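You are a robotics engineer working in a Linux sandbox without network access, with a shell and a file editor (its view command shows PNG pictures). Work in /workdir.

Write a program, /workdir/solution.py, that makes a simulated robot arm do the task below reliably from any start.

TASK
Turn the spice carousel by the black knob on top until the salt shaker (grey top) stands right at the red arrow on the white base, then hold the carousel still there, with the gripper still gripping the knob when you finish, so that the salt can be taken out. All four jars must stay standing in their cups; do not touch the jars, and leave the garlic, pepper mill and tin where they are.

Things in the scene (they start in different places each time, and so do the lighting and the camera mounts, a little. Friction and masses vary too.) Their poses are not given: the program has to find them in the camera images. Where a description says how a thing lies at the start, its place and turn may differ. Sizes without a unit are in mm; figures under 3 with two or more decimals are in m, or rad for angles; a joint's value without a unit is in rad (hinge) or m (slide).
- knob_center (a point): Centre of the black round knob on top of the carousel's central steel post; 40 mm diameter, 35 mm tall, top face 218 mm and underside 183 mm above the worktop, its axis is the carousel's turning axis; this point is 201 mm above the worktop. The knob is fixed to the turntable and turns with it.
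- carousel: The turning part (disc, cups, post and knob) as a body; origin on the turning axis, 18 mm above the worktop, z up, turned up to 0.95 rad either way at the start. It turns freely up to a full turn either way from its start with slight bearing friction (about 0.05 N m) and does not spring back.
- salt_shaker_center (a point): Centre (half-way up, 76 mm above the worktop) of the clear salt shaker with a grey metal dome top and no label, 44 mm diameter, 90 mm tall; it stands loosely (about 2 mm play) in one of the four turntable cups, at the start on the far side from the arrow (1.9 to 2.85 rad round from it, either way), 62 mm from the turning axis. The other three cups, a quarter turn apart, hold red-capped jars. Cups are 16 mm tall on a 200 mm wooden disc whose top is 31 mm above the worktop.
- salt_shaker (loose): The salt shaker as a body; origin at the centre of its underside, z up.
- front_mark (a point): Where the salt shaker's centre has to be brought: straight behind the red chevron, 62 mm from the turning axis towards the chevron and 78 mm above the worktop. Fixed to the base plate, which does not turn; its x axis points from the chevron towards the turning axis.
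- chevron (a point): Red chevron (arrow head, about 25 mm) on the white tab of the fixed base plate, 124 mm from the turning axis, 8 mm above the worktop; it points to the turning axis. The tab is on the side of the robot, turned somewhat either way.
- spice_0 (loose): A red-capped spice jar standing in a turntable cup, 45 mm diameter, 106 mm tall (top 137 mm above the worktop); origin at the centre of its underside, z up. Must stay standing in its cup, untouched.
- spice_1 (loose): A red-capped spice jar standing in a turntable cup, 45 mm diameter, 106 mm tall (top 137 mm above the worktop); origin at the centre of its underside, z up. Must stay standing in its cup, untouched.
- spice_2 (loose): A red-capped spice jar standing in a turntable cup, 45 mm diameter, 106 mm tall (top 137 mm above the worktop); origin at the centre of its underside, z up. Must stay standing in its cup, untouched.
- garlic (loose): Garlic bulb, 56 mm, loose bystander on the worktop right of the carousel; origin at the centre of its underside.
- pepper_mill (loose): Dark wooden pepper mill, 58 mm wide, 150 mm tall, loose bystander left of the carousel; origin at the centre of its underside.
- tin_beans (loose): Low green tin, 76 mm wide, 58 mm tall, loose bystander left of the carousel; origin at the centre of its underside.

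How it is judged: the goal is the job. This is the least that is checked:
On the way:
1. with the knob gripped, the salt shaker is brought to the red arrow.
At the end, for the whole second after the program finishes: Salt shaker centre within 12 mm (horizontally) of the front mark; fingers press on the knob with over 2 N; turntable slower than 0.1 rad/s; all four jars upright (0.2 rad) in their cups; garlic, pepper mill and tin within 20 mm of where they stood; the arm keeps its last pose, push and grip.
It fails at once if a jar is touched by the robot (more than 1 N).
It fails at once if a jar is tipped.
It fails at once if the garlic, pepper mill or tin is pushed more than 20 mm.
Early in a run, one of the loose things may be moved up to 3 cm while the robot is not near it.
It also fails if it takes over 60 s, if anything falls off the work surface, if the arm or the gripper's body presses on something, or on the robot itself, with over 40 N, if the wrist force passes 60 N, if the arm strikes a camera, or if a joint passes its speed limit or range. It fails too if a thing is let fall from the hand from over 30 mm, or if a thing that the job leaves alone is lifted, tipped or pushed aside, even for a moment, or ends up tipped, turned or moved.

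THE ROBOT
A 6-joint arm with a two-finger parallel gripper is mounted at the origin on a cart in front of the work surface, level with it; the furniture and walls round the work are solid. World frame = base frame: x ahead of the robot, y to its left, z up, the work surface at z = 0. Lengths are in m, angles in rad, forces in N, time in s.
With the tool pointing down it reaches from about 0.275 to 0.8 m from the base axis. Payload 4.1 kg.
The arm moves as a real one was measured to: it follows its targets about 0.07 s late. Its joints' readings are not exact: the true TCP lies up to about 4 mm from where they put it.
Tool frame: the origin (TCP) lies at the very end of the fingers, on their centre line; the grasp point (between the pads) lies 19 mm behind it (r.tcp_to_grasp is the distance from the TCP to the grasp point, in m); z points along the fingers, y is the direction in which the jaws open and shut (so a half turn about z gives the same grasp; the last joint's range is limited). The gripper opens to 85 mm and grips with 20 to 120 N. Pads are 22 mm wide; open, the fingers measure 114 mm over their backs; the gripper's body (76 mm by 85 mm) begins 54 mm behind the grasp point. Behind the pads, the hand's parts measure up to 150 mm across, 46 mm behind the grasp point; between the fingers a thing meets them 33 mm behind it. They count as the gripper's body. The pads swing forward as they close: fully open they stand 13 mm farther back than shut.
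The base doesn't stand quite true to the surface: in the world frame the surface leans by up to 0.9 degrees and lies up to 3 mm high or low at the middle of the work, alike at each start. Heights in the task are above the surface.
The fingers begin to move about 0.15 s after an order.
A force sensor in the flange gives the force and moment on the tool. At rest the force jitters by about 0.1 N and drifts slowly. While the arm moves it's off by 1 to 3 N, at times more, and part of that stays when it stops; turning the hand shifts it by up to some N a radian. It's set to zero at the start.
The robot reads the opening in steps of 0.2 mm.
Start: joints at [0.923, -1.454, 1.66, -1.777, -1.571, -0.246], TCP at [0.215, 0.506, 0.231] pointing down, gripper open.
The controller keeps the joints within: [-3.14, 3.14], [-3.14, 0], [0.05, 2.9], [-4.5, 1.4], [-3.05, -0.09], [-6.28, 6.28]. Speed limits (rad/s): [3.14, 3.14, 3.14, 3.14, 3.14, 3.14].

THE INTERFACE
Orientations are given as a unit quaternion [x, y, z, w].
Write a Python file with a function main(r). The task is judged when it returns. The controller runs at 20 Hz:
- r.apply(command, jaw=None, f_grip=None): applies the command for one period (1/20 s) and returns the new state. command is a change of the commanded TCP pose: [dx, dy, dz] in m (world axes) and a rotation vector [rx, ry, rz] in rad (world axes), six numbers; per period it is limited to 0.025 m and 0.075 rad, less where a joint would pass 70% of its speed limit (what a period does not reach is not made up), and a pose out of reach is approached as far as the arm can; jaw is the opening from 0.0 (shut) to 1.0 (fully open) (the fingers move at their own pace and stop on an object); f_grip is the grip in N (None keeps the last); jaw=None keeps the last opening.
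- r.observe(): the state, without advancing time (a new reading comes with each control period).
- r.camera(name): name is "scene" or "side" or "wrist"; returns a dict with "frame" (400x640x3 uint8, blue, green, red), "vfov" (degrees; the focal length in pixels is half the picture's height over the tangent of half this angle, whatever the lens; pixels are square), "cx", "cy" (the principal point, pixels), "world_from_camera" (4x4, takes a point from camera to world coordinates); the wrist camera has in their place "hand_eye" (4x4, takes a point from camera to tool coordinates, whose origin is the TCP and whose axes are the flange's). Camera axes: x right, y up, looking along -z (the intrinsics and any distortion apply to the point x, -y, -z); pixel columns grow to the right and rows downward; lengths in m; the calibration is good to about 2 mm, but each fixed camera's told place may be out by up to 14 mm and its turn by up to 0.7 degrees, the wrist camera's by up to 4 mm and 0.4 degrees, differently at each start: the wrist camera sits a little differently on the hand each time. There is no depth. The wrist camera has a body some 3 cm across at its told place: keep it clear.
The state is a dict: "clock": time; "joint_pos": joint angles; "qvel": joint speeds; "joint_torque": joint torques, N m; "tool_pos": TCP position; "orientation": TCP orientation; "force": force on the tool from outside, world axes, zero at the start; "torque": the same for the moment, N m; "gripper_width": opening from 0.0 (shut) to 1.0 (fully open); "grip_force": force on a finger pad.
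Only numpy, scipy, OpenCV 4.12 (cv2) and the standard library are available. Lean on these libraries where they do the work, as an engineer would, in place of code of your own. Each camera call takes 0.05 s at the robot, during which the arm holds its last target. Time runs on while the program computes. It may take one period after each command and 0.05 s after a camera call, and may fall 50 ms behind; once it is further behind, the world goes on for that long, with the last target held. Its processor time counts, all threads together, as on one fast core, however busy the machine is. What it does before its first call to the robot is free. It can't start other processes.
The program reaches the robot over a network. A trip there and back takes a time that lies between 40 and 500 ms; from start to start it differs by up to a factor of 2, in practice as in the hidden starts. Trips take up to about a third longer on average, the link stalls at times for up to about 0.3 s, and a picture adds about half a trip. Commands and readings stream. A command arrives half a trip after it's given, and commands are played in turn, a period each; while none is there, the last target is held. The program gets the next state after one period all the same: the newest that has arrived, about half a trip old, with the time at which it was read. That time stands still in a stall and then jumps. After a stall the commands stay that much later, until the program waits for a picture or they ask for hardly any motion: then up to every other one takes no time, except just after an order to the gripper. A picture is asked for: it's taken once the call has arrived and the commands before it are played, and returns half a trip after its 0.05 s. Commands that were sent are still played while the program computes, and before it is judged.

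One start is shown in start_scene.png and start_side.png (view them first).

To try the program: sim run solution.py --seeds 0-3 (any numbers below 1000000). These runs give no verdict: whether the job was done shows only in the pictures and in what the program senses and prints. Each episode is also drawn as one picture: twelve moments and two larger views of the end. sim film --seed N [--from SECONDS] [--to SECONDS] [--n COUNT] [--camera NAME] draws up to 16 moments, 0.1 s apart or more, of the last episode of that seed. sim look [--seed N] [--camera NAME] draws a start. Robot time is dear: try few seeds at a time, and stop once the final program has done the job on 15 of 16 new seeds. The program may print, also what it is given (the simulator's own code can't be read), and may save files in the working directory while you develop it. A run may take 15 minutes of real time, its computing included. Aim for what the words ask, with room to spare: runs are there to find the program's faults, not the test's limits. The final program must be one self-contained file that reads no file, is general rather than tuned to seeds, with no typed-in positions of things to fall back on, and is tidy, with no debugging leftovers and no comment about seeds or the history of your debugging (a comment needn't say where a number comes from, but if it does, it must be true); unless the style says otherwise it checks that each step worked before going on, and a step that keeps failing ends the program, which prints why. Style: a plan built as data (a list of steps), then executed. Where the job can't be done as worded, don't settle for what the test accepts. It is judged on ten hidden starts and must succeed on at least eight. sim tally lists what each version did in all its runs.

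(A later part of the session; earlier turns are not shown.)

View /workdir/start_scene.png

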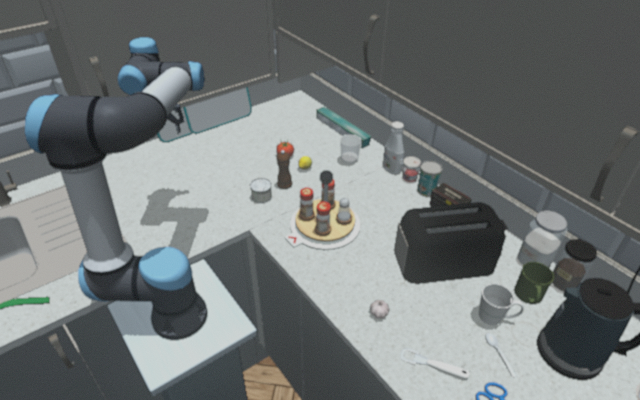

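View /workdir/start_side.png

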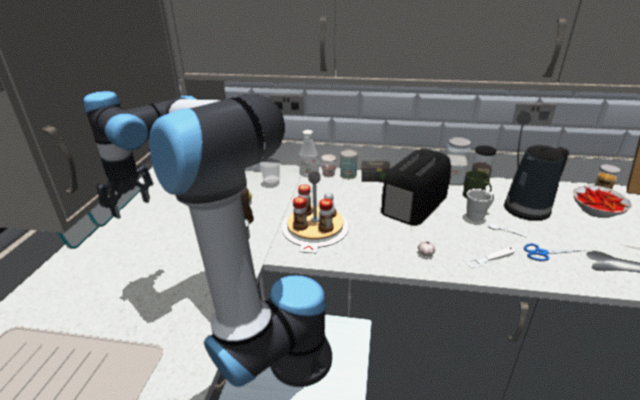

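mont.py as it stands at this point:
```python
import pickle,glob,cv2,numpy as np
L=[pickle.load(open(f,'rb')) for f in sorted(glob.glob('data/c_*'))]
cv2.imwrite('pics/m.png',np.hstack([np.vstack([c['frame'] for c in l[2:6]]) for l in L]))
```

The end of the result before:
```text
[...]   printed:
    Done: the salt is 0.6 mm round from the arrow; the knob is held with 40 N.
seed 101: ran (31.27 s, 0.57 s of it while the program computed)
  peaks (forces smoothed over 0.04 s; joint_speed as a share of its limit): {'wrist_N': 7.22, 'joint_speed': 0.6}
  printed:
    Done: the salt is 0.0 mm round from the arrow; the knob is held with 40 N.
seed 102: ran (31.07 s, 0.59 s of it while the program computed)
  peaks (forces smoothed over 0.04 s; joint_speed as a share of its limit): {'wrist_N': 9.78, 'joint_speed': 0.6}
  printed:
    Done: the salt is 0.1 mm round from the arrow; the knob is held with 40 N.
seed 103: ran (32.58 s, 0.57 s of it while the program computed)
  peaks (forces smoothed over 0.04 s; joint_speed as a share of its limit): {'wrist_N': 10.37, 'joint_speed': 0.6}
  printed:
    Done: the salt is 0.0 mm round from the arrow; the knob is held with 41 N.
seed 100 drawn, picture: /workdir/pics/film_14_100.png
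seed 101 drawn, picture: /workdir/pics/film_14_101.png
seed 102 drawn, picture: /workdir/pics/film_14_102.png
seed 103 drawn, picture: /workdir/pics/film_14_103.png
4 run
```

```bash
cd /workdir; sim run solution.py --seeds 104-109 | grep -v -e drawn -e printed
```

View /workdir/pics/film_14_100.png

```text
seed 104: ran (32.23 s, 0.39 s of it while the program computed)
  peaks (forces smoothed over 0.04 s; joint_speed as a share of its limit): {'wrist_N': 9.23, 'joint_speed': 0.64}
    Done: the salt is 0.0 mm round from the arrow; the knob is held with 41 N.
seed 105: ran (29.39 s, 0.43 s of it while the program computed)
  peaks (forces smoothed over 0.04 s; joint_speed as a share of its limit): {'wrist_N': 6.3, 'joint_speed': 0.66}
    Done: the salt is 0.0 mm round from the arrow; the knob is held with 40 N.
seed 106: ran (33.17 s, 0.53 s of it while the program computed)
  peaks (forces smoothed over 0.04 s; joint_speed as a share of its limit): {'wrist_N': 9.29, 'joint_speed': 0.56}
    Done: the salt is 0.1 mm round from the arrow; the knob is held with 40 N.
seed 107: ran (29.77 s, 0.31 s of it while the program computed)
  peaks (forces smoothed over 0.04 s; joint_speed as a share of its limit): {'wrist_N': 8.46, 'joint_speed': 0.6}
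    Done: the salt is 0.0 mm round from the arrow; the knob is held with 41 N.
seed 108: ran (32.18 s, 0.42 s of it while the program computed)
  peaks (forces smoothed over 0.04 s; joint_speed as a share of its limit): {'wrist_N': 13.82, 'joint_speed': 0.59}
    Done: the salt is 0.1 mm round from the arrow; the knob is held with 40 N.
seed 109: ran (30.61 s, 0.44 s of it while the program computed)
  peaks (forces smoothed over 0.04 s; joint_speed as a share of its limit): {'wrist_N': 5.98, 'joint_speed': 0.65}
    Done: the salt is 0.0 mm round from the arrow; the knob is held with 41 N.
6 run
```

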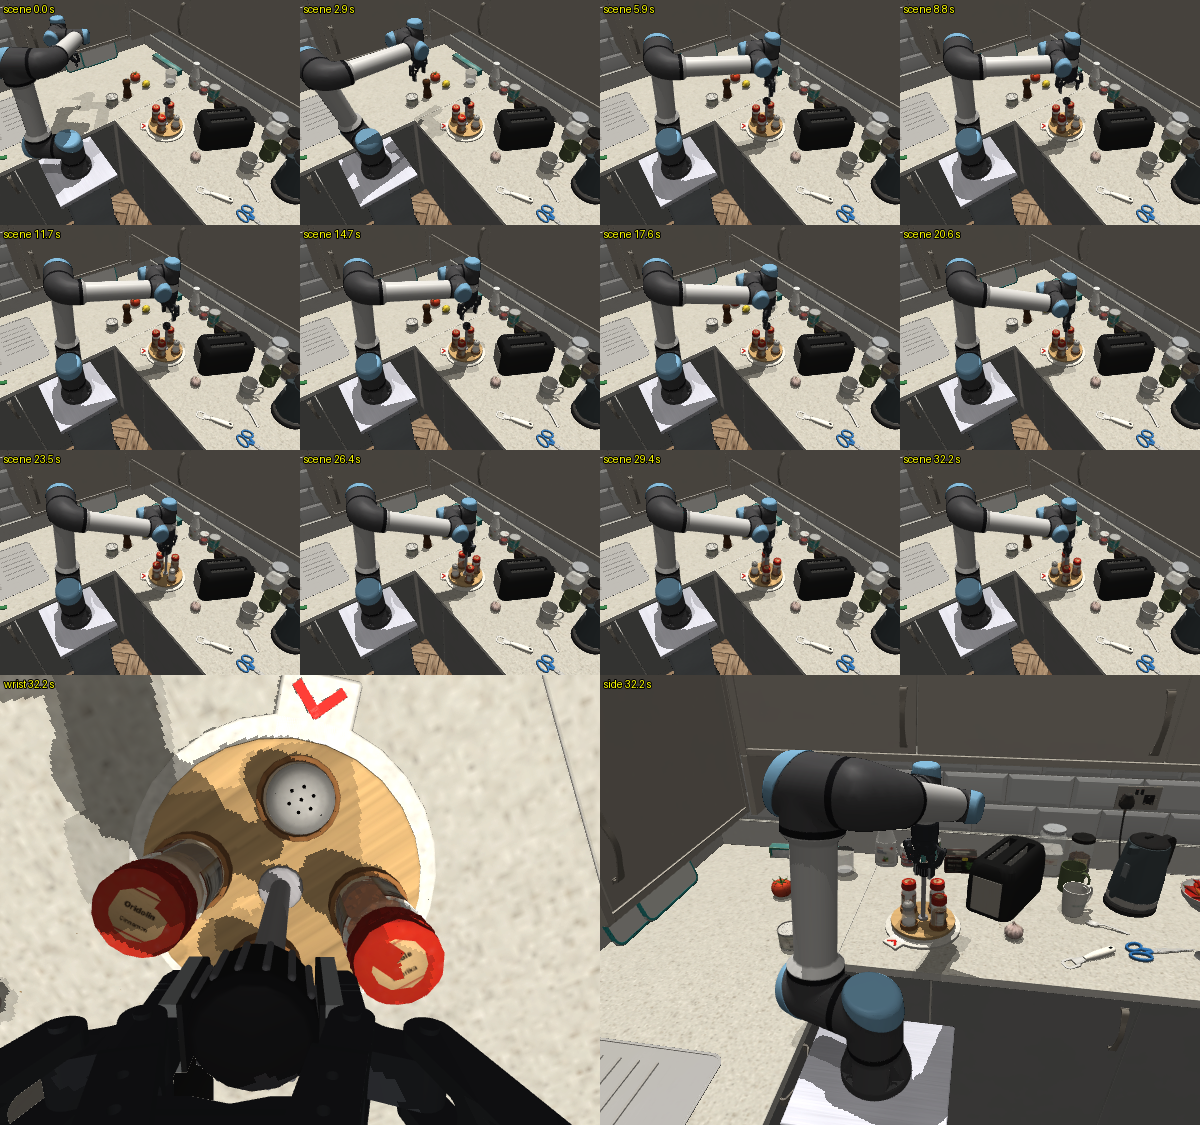

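```bash
cd /workdir; sim run solution.py --seeds 110-115 | grep -v -e drawn -e printed; python3 - <<'E'
import cv2,glob,numpy as np
T=[]
for s in range(100,116):
    im=cv2.imread(glob.glob(f'pics/film_*_{s}.png')[0])[675:]
    t=cv2.resize(np.hstack([im[:,80:460],im[:,760:1060]]),None,fx=.72,fy=.72,interpolation=cv2.INTER_AREA);cv2.putText(t,str(s),(3,20),0,.7,(255,0,0),2);T.append(t)
cv2.imwrite('pics/m.png',np.vstack([np.hstack(T[i:i+4]) for i in range(0,16,4)]))
E
sim tally; cat solution.py
```

View /workdir/pics/m.png

```text
seed 110: ran (30.3 s, 0.62 s of it while the program computed)
  peaks (forces smoothed over 0.04 s; joint_speed as a share of its limit): {'wrist_N': 9.4, 'joint_speed': 0.57}
    Done: the salt is 0.0 mm round from the arrow; the knob is held with 41 N.
seed 111: ran (33.26 s, 0.51 s of it while the program computed)
  peaks (forces smoothed over 0.04 s; joint_speed as a share of its limit): {'wrist_N': 12.8, 'joint_speed': 0.58}
    Done: the salt is 0.1 mm round from the arrow; the knob is held with 41 N.
seed 112: ran (28.86 s, 0.4 s of it while the program computed)
  peaks (forces smoothed over 0.04 s; joint_speed as a share of its limit): {'wrist_N': 8.53, 'joint_speed': 0.63}
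    Done: the salt is 0.0 mm round from the arrow; the knob is held with 41 N.
seed 113: ran (32.1 s, 0.47 s of it while the program computed)
  peaks (forces smoothed over 0.04 s; joint_speed as a share of its limit): {'wrist_N': 8.69, 'joint_speed': 0.61}
    Done: the salt is 0.4 mm round from the arrow; the knob is held with 40 N.
seed 114: ran (33.03 s, 0.36 s of it while the program computed)
  peaks (forces smoothed over 0.04 s; joint_speed as a share of its limit): {'wrist_N': 12.58, 'joint_speed': 0.59}
    Done: the salt is 0.0 mm round from the arrow; the knob is held with 40 N.
seed 115: ran (31.49 s, 0.43 s of it while the program computed)
  peaks (forces smoothed over 0.04 s; joint_speed as a share of its limit): {'wrist_N': 8.53, 'joint_speed': 0.56}
    Done: the salt is 0.0 mm round from the arrow; the knob is held with 41 N.
6 run
version 1, probe.py: 1 runs, on seeds 0; peak wrist force 0 N, highest fall 0 mm, largest shift of a thing to be left alone 0 mm
version 2, collect.py: 3 runs, on seeds 0-2; peak wrist force 1 N, highest fall 0 mm, largest shift of a thing to be left alone 0 mm
version 3, dev.py: 2 runs, on seeds 0-1; peak wrist force 17 N, highest fall 0 mm, largest shift of a thing to be left alone 0 mm
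version 4, dev.py: 4 runs, on seeds 0,2-4; peak wrist force 11 N, highest fall 0 mm, largest shift of a thing to be left alone 0 mm
version 5, solution.py as it stands: 16 runs, on seeds 100-115; peak wrist force 14 N, highest fall 0 mm, largest shift of a thing to be left alone 0 mm
"""Turn the spice carousel by its knob until the salt shaker stands at the red arrow.

The fixed cameras find the carousel roughly. The wrist camera then views it from above at
several turns of the hand, which cancels the camera's mounting error and gives the carousel's
axis relative to the hand's own. The hand grips the knob on that axis and turns about it.
"""
from collections import deque, namedtuple
from functools import partial

import cv2
import numpy as np
from scipy.ndimage import map_coordinates
from scipy.optimize import least_squares
from scipy.spatial.transform import Rotation

# The carousel (m): heights above the worktop, radii, and distances from the axis (orbits).
KNOB_Z, KNOB_TOP_Z, KNOB_RADIUS = 0.201, 0.218, 0.020
DISC_Z, DISC_RADIUS = 0.031, 0.100
CAP_Z, SALT_Z, JAR_RADIUS, CUP_ORBIT = 0.135, 0.076, 0.022, 0.062
ARROW_Z, ARROW_ORBIT = 0.008, 0.124
CAP_TURNS = np.pi / 2 * np.arange(1, 4)     # from the salt to the red-capped jars

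# The robot and its motion.
PERIOD = 0.05
REACH = 0.8
JAW_SPAN = 0.085
OVERVIEW_Z, SURVEY_Z = 0.32, 0.26           # TCP heights
SURVEY_YAWS = (2.7, 1.3, -0.1, -1.5)
TRAVEL_SPEED, APPROACH_SPEED = 0.4, 0.08    # peak, m/s
FREE_SPIN, KNOB_SPIN = 1.35, 0.7            # peak, rad/s
CLOSING_SPEED = 0.015                       # m/s, as the pads meet the knob
GRIP_FORCE = 40.0                           # N
FORCE_LIMIT = 35.0                          # N
GIVE_RATE, GIVE_LIMIT = 3e-5, 0.003         # yielding to side load: m/s per N, and m in all

Step = namedtuple("Step", "name action tries")


class StepFailed(Exception):
    """A step's check did not pass; the step may be tried again."""


class Blocked(Exception):
    """The hand met a force that makes it unsafe to go on."""


def require(condition, reason):
    if not condition:
        raise StepFailed(reason)


# ---------------------------------------------------------------- geometry

def wrap(angle):
    return (angle + np.pi) % (2 * np.pi) - np.pi


def heading(angle):
    return np.stack([np.cos(angle), np.sin(angle)], axis=-1)


def bearing(vector):
    return np.arctan2(vector[1], vector[0])


class TurningFit:
    """Splits xy readings taken at several yaws into a fixed part and one turning with the hand."""

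    def __init__(self, yaws, readings):
        design = np.vstack([self.rows(yaw) for yaw in yaws])
        self.parts = np.linalg.lstsq(design, np.ravel(readings), rcond=None)[0]
        self.fixed = self.parts[:2]
        self.misfit = np.abs(design @ self.parts - np.ravel(readings)).max()

    @staticmethod
    def rows(yaw):
        c, s = heading(yaw)
        return np.array([[1, 0, c, -s], [0, 1, s, c]])

    def at(self, yaw):
        return self.rows(yaw) @ self.parts


def fit_sightings(name, sightings):
    """Fits {yaw: xy or None}, leaving out one sighting if it disagrees with the others."""
    yaws = [yaw for yaw, point in sightings.items() if point is not None]
    require(len(yaws) >= 3, f"the {name} was seen in only {len(yaws)} views")

    def fit_to(chosen):
        return TurningFit(chosen, [sightings[yaw] for yaw in chosen])

    fit = fit_to(yaws)
    if fit.misfit > 0.0007 and len(yaws) > 3:
        fit = min((fit_to(yaws[:i] + yaws[i + 1:]) for i in range(len(yaws))),
                  key=lambda candidate: candidate.misfit)
    require(fit.misfit < 0.0015, f"the views of the {name} differ by {fit.misfit * 1e3:.1f} mm")
    return fit


# ---------------------------------------------------------------- vision

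class View:
    """A picture with its camera's pose, sorted into colour masks."""

    def __init__(self, shot, world_from_camera):
        frame = shot["frame"]
        self.axes, self.eye = world_from_camera[:3, :3], world_from_camera[:3, 3]
        self.focal = frame.shape[0] / 2 / np.tan(np.radians(shot["vfov"]) / 2)
        self.principal = np.array([shot["cx"], shot["cy"]])

        # The pale worktop fills the bright part of each picture and serves as white.
        grey = frame.mean(axis=2)
        white = np.median(frame[grey >= np.percentile(grey, 70)], axis=0)
        balanced = cv2.GaussianBlur((frame / np.maximum(white, 1)).astype(np.float32), (0, 0), 0.7)
        hue, saturation, value = cv2.split(cv2.cvtColor(balanced, cv2.COLOR_BGR2HSV))
        chroma = saturation * value
        black = (value < np.percentile(value, 5) + 0.22) & (chroma < 0.08)
        coloured = chroma > np.clip(0.25 * value, 0.06, 0.12)   # brightly lit wood is very pale
        self.masks = {
            "black": black,
            "red": ((hue < 14) | (hue > 340)) & (saturation > 0.45) & (chroma > 0.1),
            "wood": (hue > 16) & (hue < 75) & coloured,
            "grey": ~coloured & ~black,
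        }

    def project(self, points):
        local = (points - self.eye) @ self.axes
        depth = np.maximum(-local[..., 2:], 1e-3)
        return self.principal + self.focal * local[..., :2] * [1, -1] / depth


class Layer:
    """One colour mask of a view, redrawn to scale on a square of a level plane."""

    def __init__(self, view, colour, height, centre, half_width, cell):
        ticks = np.arange(-half_width, half_width, cell)
        self.cell = cell
        self.xy = np.dstack(np.meshgrid(ticks, ticks)) + centre
        pixels = view.project(np.dstack([self.xy, np.full(self.xy.shape[:2], height)]))
        self.image = cv2.remap(view.masks[colour].astype(np.float32), pixels.astype(np.float32),
                               None, cv2.INTER_LINEAR)

    def to_world(self, cells):
        return self.xy[0, 0] + np.asarray(cells) * self.cell

    def sample(self, image, points):
        return map_coordinates(image, ((points - self.xy[0, 0]) / self.cell).T[::-1], order=1)

    def cover(self, inner, outer):
        """For each cell, the share of the ring round it that has the colour."""
        n = int(outer / self.cell) + 1
        distance = np.hypot(*np.mgrid[-n:n + 1, -n:n + 1]) * self.cell
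        ring = ((distance >= inner) & (distance <= outer)).astype(np.float32)
        return cv2.filter2D(self.image, -1, ring / ring.sum(), borderType=cv2.BORDER_CONSTANT)

    def peak(self, score):
        return self.xy[np.unravel_index(score.argmax(), score.shape)]

    def binary(self):
        return (self.image > 0.5).astype(np.uint8)

    def edge_points(self):
        contours, _ = cv2.findContours(self.binary(), cv2.RETR_LIST, cv2.CHAIN_APPROX_NONE)
        return self.to_world(np.vstack(contours)[:, 0]) if contours else np.empty((0, 2))


def fit_circle(points, centre, radius, least_arc):
    """Centre of a circle through edge points, or None if they cover under least_arc rad of it."""
    def gaps(middle, subset):
        return np.linalg.norm(subset - middle, axis=1) - radius

    for band in (0.006, 0.003, 0.002):
        near = points[np.abs(gaps(centre, points)) < band]
        if len(near) < 20:
            return None
        centre = least_squares(gaps, centre, args=(near,), loss="cauchy", f_scale=band / 3,
                               x_scale=0.001).x
    counts, _ = np.histogram(bearing((near - centre).T), bins=72, range=(-np.pi, np.pi))
    return centre if np.mean(counts > 0) * 2 * np.pi >= least_arc else None


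def find_carousel(views):
    """Rough axis from afar, or None: red caps over a wooden disc, ahead of the robot."""
    score = 0
    for view in views:
        wood = Layer(view, "wood", DISC_Z, (0, 0), REACH + DISC_RADIUS, 0.005)
        red = Layer(view, "red", CAP_Z, (0, 0), REACH + DISC_RADIUS, 0.005)
        match = (wood.cover(0.75 * DISC_RADIUS, DISC_RADIUS)
                 * red.cover(CUP_ORBIT - JAR_RADIUS, CUP_ORBIT + JAR_RADIUS))
        score = score + cv2.GaussianBlur(match, (0, 0), 3)
    score *= (wood.xy[..., 0] > 0) & (np.linalg.norm(wood.xy, axis=2) < REACH)
    return wood.peak(score) if score.max() > 0.04 else None


def find_disc(view, guess):
    layer = Layer(view, "wood", DISC_Z, guess, 0.18, 0.0008)
    score = (layer.cover(DISC_RADIUS - 0.012, DISC_RADIUS)
             - layer.cover(DISC_RADIUS, DISC_RADIUS + 0.012))
    return fit_circle(layer.edge_points(), layer.peak(score), DISC_RADIUS, 2.5)


def find_knob(view, guess):
    """Centre of the knob's top, from the side of its outline that faces away from the camera."""
    layer = Layer(view, "black", KNOB_TOP_Z, guess, 0.04, 0.0003)
    away = heading(bearing(guess - view.eye[:2]))
    points = layer.edge_points()
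    return fit_circle(points[(points - guess) @ away > -0.005], guess, KNOB_RADIUS, 1.8)


def find_salt_cup(views, centres):
    """Bearing of the one cup without a red cap, or None."""
    angles = np.radians(np.arange(360))
    profiles = []
    for view, centre in zip(views, centres):
        layer = Layer(view, "red", CAP_Z, centre, DISC_RADIUS, 0.001)
        profiles.append(layer.sample(layer.cover(0.7 * JAR_RADIUS, JAR_RADIUS),
                                     centre + CUP_ORBIT * heading(angles)))
    redness = np.mean(profiles, axis=0)
    others = np.interp(angles[:, None] + CAP_TURNS, angles, redness, period=2 * np.pi)
    best = np.argmax(others.sum(axis=1) - redness)
    return wrap(angles[best]) if others[best].min() > redness[best] + 0.25 else None


def find_arrow(view, centre, salt_bearing):
    """Bearing of the red chevron from the axis, or None."""
    layer = Layer(view, "red", ARROW_Z, centre, 0.16, 0.001)
    scale = (view.eye[2] - ARROW_Z) / (view.eye[2] - CAP_Z)
    for cap in centre + CUP_ORBIT * heading(salt_bearing + CAP_TURNS):
        hidden = view.eye[:2] + scale * (cap - view.eye[:2])
        layer.image[np.linalg.norm(layer.xy - hidden, axis=2) < scale * (JAR_RADIUS + 0.004)] = 0
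    _, _, stats, centroids = cv2.connectedComponentsWithStats(layer.binary())
    areas = stats[:, cv2.CC_STAT_AREA] * layer.cell ** 2
    offsets = layer.to_world(centroids) - centre
    fitting = ((areas > 110e-6) & (areas < 450e-6)
               & (np.abs(np.linalg.norm(offsets, axis=1) - ARROW_ORBIT) < 0.012))
    return bearing(offsets[np.argmax(areas * fitting)]) if fitting.any() else None


def find_salt(view, guess):
    """Centre of the grey shaker against the wood, seen from straight above, or None."""
    layer = Layer(view, "grey", SALT_Z, guess, 0.06, 0.0005)
    dome = 0.9 * JAR_RADIUS
    score = layer.cover(0, dome) - layer.cover(dome, 1.4 * dome)
    return layer.peak(score) if score.max() > 0.4 else None


# ---------------------------------------------------------------- the arm

class Arm:
    """Keeps the commanded pose of the downward hand: a position, a small tilt and a yaw."""

    def __init__(self, robot):
        self.robot = robot
        self.state = robot.observe()
        self.position = np.array(self.state["tool_pos"])
        self.rotation = Rotation.from_quat(self.state["orientation"])
        self.yaw = bearing(self.rotation.apply([1, 0, 0]))
        self.tilt = np.zeros(3)
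        self.camera_yaw = None      # bearing of the camera from the TCP, less the hand's yaw
        self.force_bias = None
        self.recent_loads = deque([0.0], maxlen=3)
        self.yielding = False
        self.give = np.zeros(3)     # how far the hand has yielded from its position

    def tare(self, yaws, forces):
        """Learns what the force sensor reads at each yaw when nothing is touched."""
        forces = np.array(forces)
        self.force_bias = TurningFit(yaws, forces[:, :2]), forces[:, 2].mean()

    def contact_force(self):
        level, vertical = self.force_bias
        yaw = bearing(Rotation.from_quat(self.state["orientation"]).apply([1, 0, 0]))
        return self.state["force"] - np.append(level.at(yaw), vertical)

    def tick(self, command=(0, 0, 0, 0, 0, 0), **gripper):
        """Runs one control period, yielding to side load if asked and guarding the force."""
        command = np.array(command, dtype=float)
        if self.yielding:
            give = np.clip(self.give + GIVE_RATE * PERIOD * self.contact_force() * [1, 1, 0],
                           -GIVE_LIMIT, GIVE_LIMIT)
            command[:3] += give - self.give
            self.give = give
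        self.state = self.robot.apply(command, **gripper)
        if self.force_bias is not None:
            self.recent_loads.append(np.linalg.norm(self.contact_force()))
            if min(self.recent_loads) > FORCE_LIMIT:
                raise Blocked(f"{self.recent_loads[-1]:.0f} N on the hand")

    def wait_for(self, condition, reason, periods=1, timeout=3.0):
        """Holds the pose until the condition is true of that many new readings in a row."""
        run = 0
        for _ in range(round(timeout / PERIOD)):
            before = self.state["clock"]
            self.tick()
            if self.state["clock"] > before:
                run = run + 1 if condition() else 0
            if run >= periods:
                return
        raise StepFailed(reason)

    def arrived(self):
        turn = Rotation.from_quat(self.state["orientation"]) * self.rotation.inv()
        return (np.linalg.norm(self.state["tool_pos"] - self.position - self.give) < 0.003
                and turn.magnitude() < 0.01 and np.abs(self.state["qvel"]).max() < 0.02)

    def move(self, position, yaw, tilt=None, speed=TRAVEL_SPEED, spin=FREE_SPIN):
        """Moves in a straight line, easing in and out, and waits for the arm to arrive."""
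        start = np.r_[self.position, self.tilt, self.yaw]
        change = np.r_[position, self.tilt if tilt is None else tilt, yaw] - start
        duration = np.pi / 2 * max(np.linalg.norm(change[:3]) / speed, abs(change[6]) / spin, 0.4)
        for phase in np.linspace(0, np.pi, int(duration / PERIOD) + 2)[1:]:
            pose = start + change * (1 - np.cos(phase)) / 2
            rotation = Rotation.from_rotvec(pose[3:6]) * Rotation.from_euler("xz", [np.pi, pose[6]])
            command = np.r_[pose[:3] - self.position, (rotation * self.rotation.inv()).as_rotvec()]
            self.position, self.tilt, self.yaw = pose[:3], pose[3:6], pose[6]
            self.rotation = rotation
            self.tick(command)
        self.wait_for(self.arrived, "the arm did not reach its target")

    def opening(self):
        return self.state["gripper_width"] * JAW_SPAN

    def look(self):
        shot = self.robot.camera("wrist")
        self.state = self.robot.observe()
        hand_eye = np.asarray(shot["hand_eye"])
        self.camera_yaw = -bearing(hand_eye[:2, 3])
        tool = np.eye(4)
        tool[:3, :3] = Rotation.from_quat(self.state["orientation"]).as_matrix()
        tool[:3, 3] = self.state["tool_pos"]
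        return View(shot, tool @ hand_eye)


# ---------------------------------------------------------------- the job

class Job:
    """The plan's actions and what they learn. Each raises StepFailed unless it worked."""

    def __init__(self, robot):
        self.robot = robot
        self.arm = Arm(robot)
        self.centre = None          # xy of the carousel's axis at the knob
        self.axis = None            # its upward direction
        self.salt_bearing = None
        self.arrow_bearing = None

    def locate(self):
        shots = [self.robot.camera(name) for name in ("scene", "side")]
        self.centre = find_carousel([View(s, np.asarray(s["world_from_camera"])) for s in shots])
        require(self.centre is not None, "the fixed cameras do not show the carousel")

    def overview(self):
        self.arm.move([*self.centre, OVERVIEW_Z], SURVEY_YAWS[0])
        disc = find_disc(self.arm.look(), self.centre)
        require(disc is not None, "the wrist camera does not show the wooden disc")
        self.centre = disc

    def survey(self):
        views, forces = {}, []
        for yaw in sorted(SURVEY_YAWS, key=lambda other: abs(other - self.arm.yaw)):
            self.arm.move([*self.centre, SURVEY_Z], yaw)
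            views[yaw] = self.arm.look()
            forces.append(self.arm.state["force"])
        self.measure(views)
        self.arm.tare(list(views), forces)

    def measure(self, views):
        """Works out the axis and the bearings of salt and arrow from {yaw: view}."""
        disc = fit_sightings("disc", {y: find_disc(v, self.centre) for y, v in views.items()})
        knob = fit_sightings("knob", {y: find_knob(v, disc.at(y)) for y, v in views.items()})
        lean = (knob.fixed - disc.fixed) / (KNOB_TOP_Z - DISC_Z)
        require(np.linalg.norm(lean) < 0.035, "the knob was not found over the disc's centre")

        centres = [disc.at(yaw) for yaw in views]
        salt = find_salt_cup(views.values(), centres)
        require(salt is not None, "three red caps and one other jar were not found")
        arrows = [find_arrow(view, centre, salt) for view, centre in zip(views.values(), centres)]
        arrows = np.array([arrow for arrow in arrows if arrow is not None])
        require(len(arrows) > 0, "the red arrow was not found")
        agreeing = max((arrows[np.abs(wrap(arrows - arrow)) < 0.06] for arrow in arrows), key=len)
        require(len(agreeing) > len(arrows) / 2, "the views disagree about the red arrow")

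        self.centre = knob.fixed
        self.axis = np.append(lean, 1) / np.sqrt(1 + lean @ lean)
        self.salt_bearing, self.arrow_bearing = salt, bearing(heading(agreeing).sum(axis=0))

    def on_axis(self, height):
        return np.append(self.centre, KNOB_TOP_Z) + self.axis * (height - KNOB_TOP_Z)

    def line_up(self):
        """Puts the hand on the carousel's axis, with the camera over the salt."""
        self.arm.move(self.on_axis(SURVEY_Z), self.salt_bearing - self.arm.camera_yaw,
                      tilt=np.cross([0, 0, 1], self.axis))

    def descend(self):
        self.arm.move(self.on_axis(KNOB_Z - self.robot.tcp_to_grasp), self.arm.yaw,
                      speed=APPROACH_SPEED)

    def gripping(self):
        return (abs(self.arm.opening() - 2 * KNOB_RADIUS) < 0.006
                and self.arm.state["grip_force"] > GRIP_FORCE / 4)

    def grip(self):
        for gap in np.arange(0.016, -0.006, -CLOSING_SPEED * PERIOD):
            self.arm.tick(jaw=(2 * KNOB_RADIUS + gap) / JAW_SPAN, f_grip=GRIP_FORCE)
        self.arm.tick(jaw=0.0)
        self.arm.wait_for(self.gripping, "the fingers did not close on the knob", periods=5)
        self.arm.yielding = True

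    def sight_salt(self):
        view = self.arm.look()
        disc = find_disc(view, self.centre)
        require(disc is not None, "the wrist camera does not show the wooden disc")
        salt = find_salt(view, disc + CUP_ORBIT * heading(self.arm.yaw + self.arm.camera_yaw))
        require(salt is not None and abs(np.linalg.norm(salt - disc) - CUP_ORBIT) < 0.008,
                "the salt shaker is not seen in its cup below the camera")
        self.salt_bearing = bearing(salt - disc)

    def turn_left_to_do(self):
        return wrap(self.arrow_bearing - self.salt_bearing)

    def turn(self, tolerance):
        """Turns by what the last sighting calls for, then looks again."""
        require(self.gripping(), "the grip on the knob was lost")
        angle = self.turn_left_to_do()
        self.salt_bearing += angle
        self.arm.move(self.arm.position, self.arm.yaw + angle, spin=KNOB_SPIN)
        self.sight_salt()
        require(abs(self.turn_left_to_do()) < tolerance,
                f"the salt is {self.turn_left_to_do():.3f} rad from the arrow")

    def hold(self):
        self.arm.wait_for(lambda: self.gripping() and self.arm.arrived(),
                          "the knob is not held still", periods=10)


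PLAN = [
    Step("find the carousel", Job.locate, tries=3),
    Step("view it from above", Job.overview, tries=2),
    Step("measure the axis, the salt and the arrow", Job.survey, tries=2),
    Step("line the hand up with the axis", Job.line_up, tries=2),
    Step("lower the fingers round the knob", Job.descend, tries=2),
    Step("grip the knob", Job.grip, tries=2),
    Step("confirm where the salt is", Job.sight_salt, tries=3),
    Step("turn the salt to the arrow", partial(Job.turn, tolerance=0.15), tries=2),
    Step("trim the turn", partial(Job.turn, tolerance=0.025), tries=4),
    Step("hold the carousel still", Job.hold, tries=2),
]


def run_step(step, job):
    for attempt in range(1, step.tries + 1):
        try:
            step.action(job)
            return True
        except StepFailed as reason:
            print(f"'{step.name}' failed (try {attempt} of {step.tries}): {reason}")
        except Blocked as reason:
            print(f"'{step.name}' was blocked: {reason}")
            break
    return False


def main(r):
    job = Job(r)
    for step in PLAN:
        if not run_step(step, job):
            print(f"Stopped: could not {step.name}.")
            return
    miss = abs(job.turn_left_to_do()) * CUP_ORBIT
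    print(f"Done: the salt is {miss * 1e3:.1f} mm round from the arrow; "
          f"the knob is held with {job.arm.state['grip_force']:.0f} N.")
```

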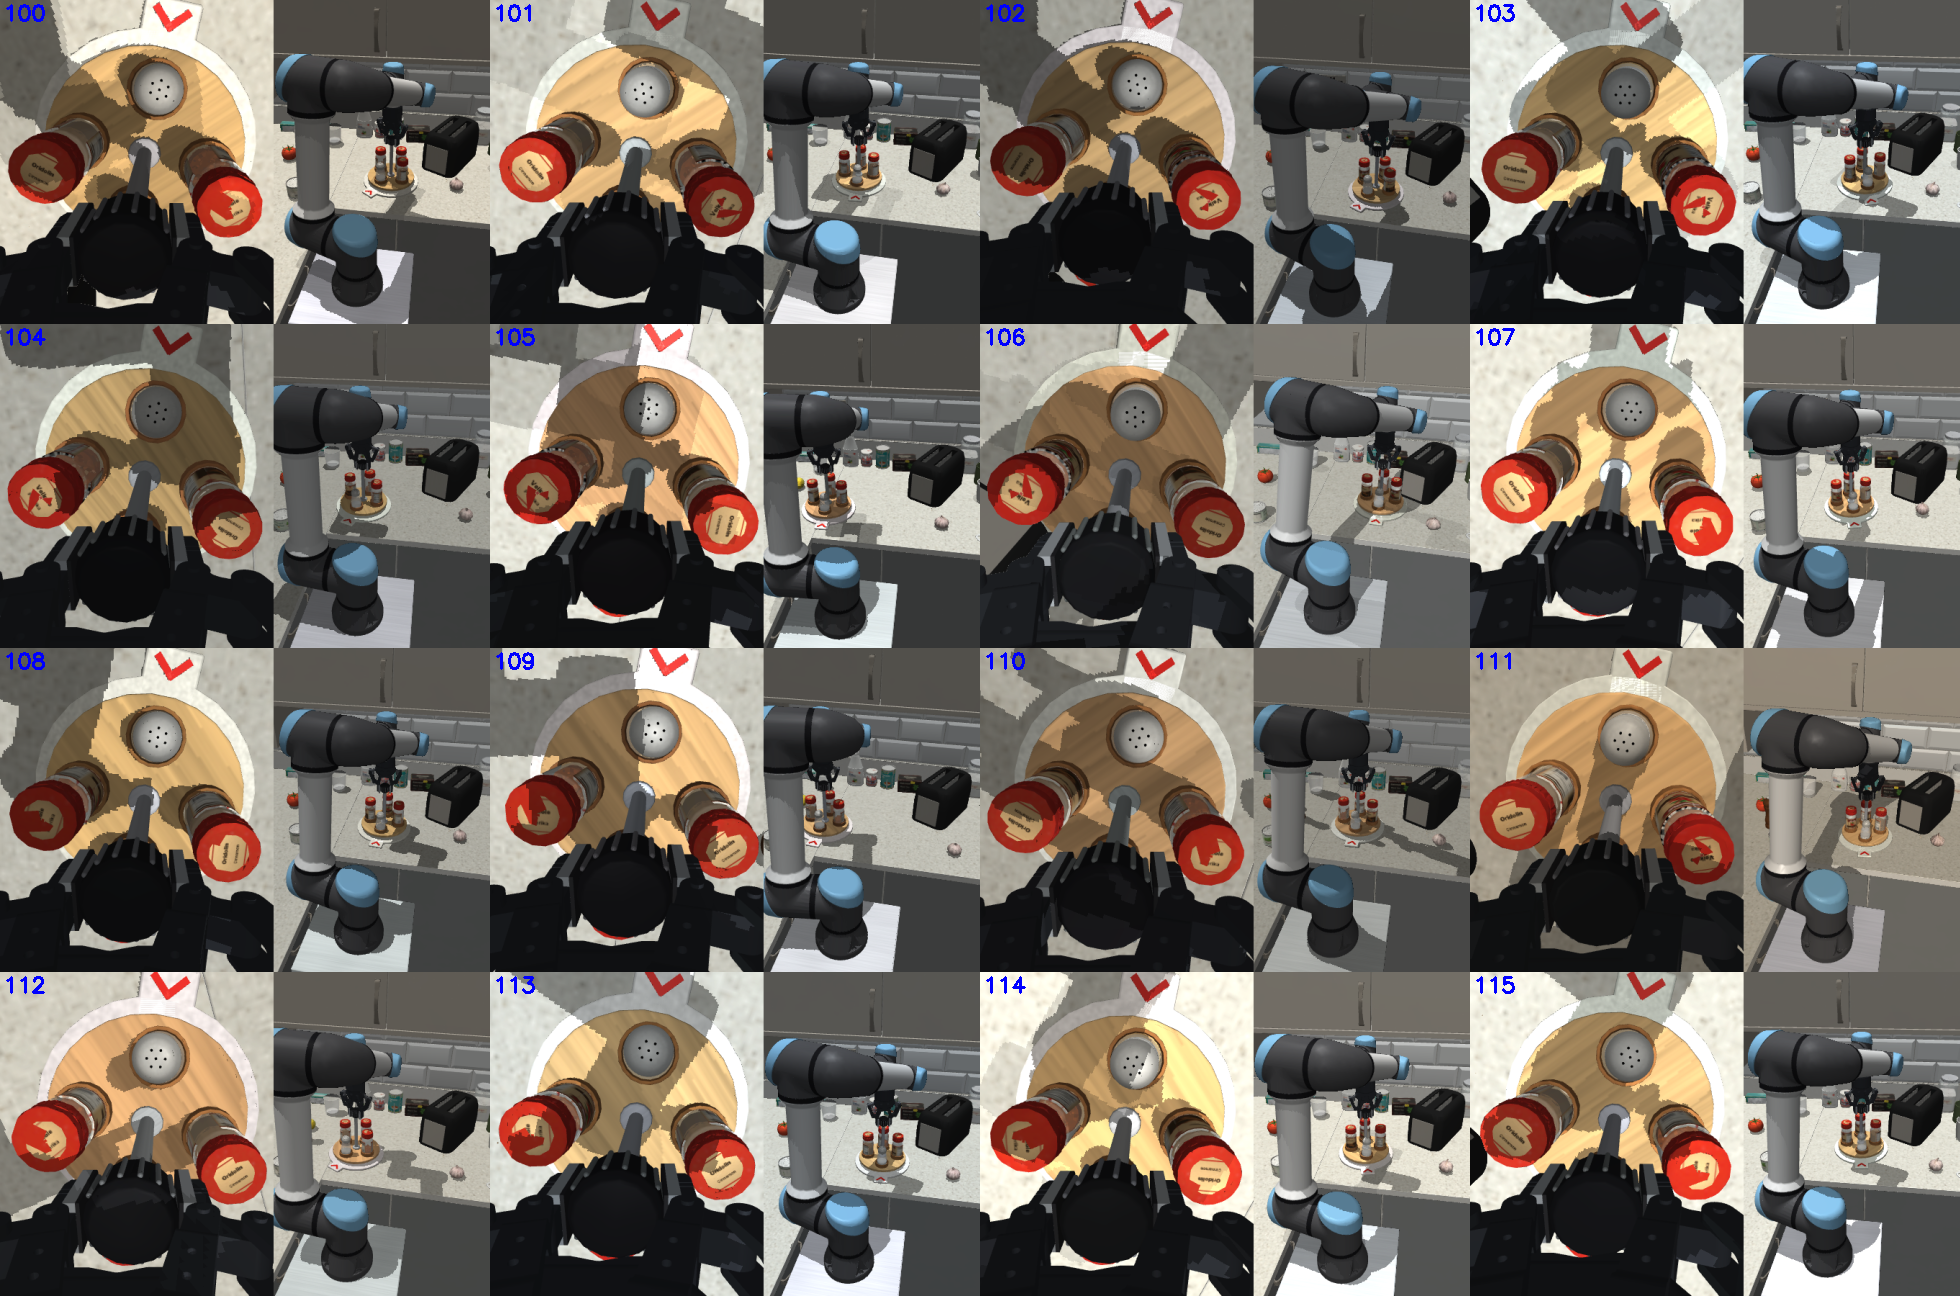

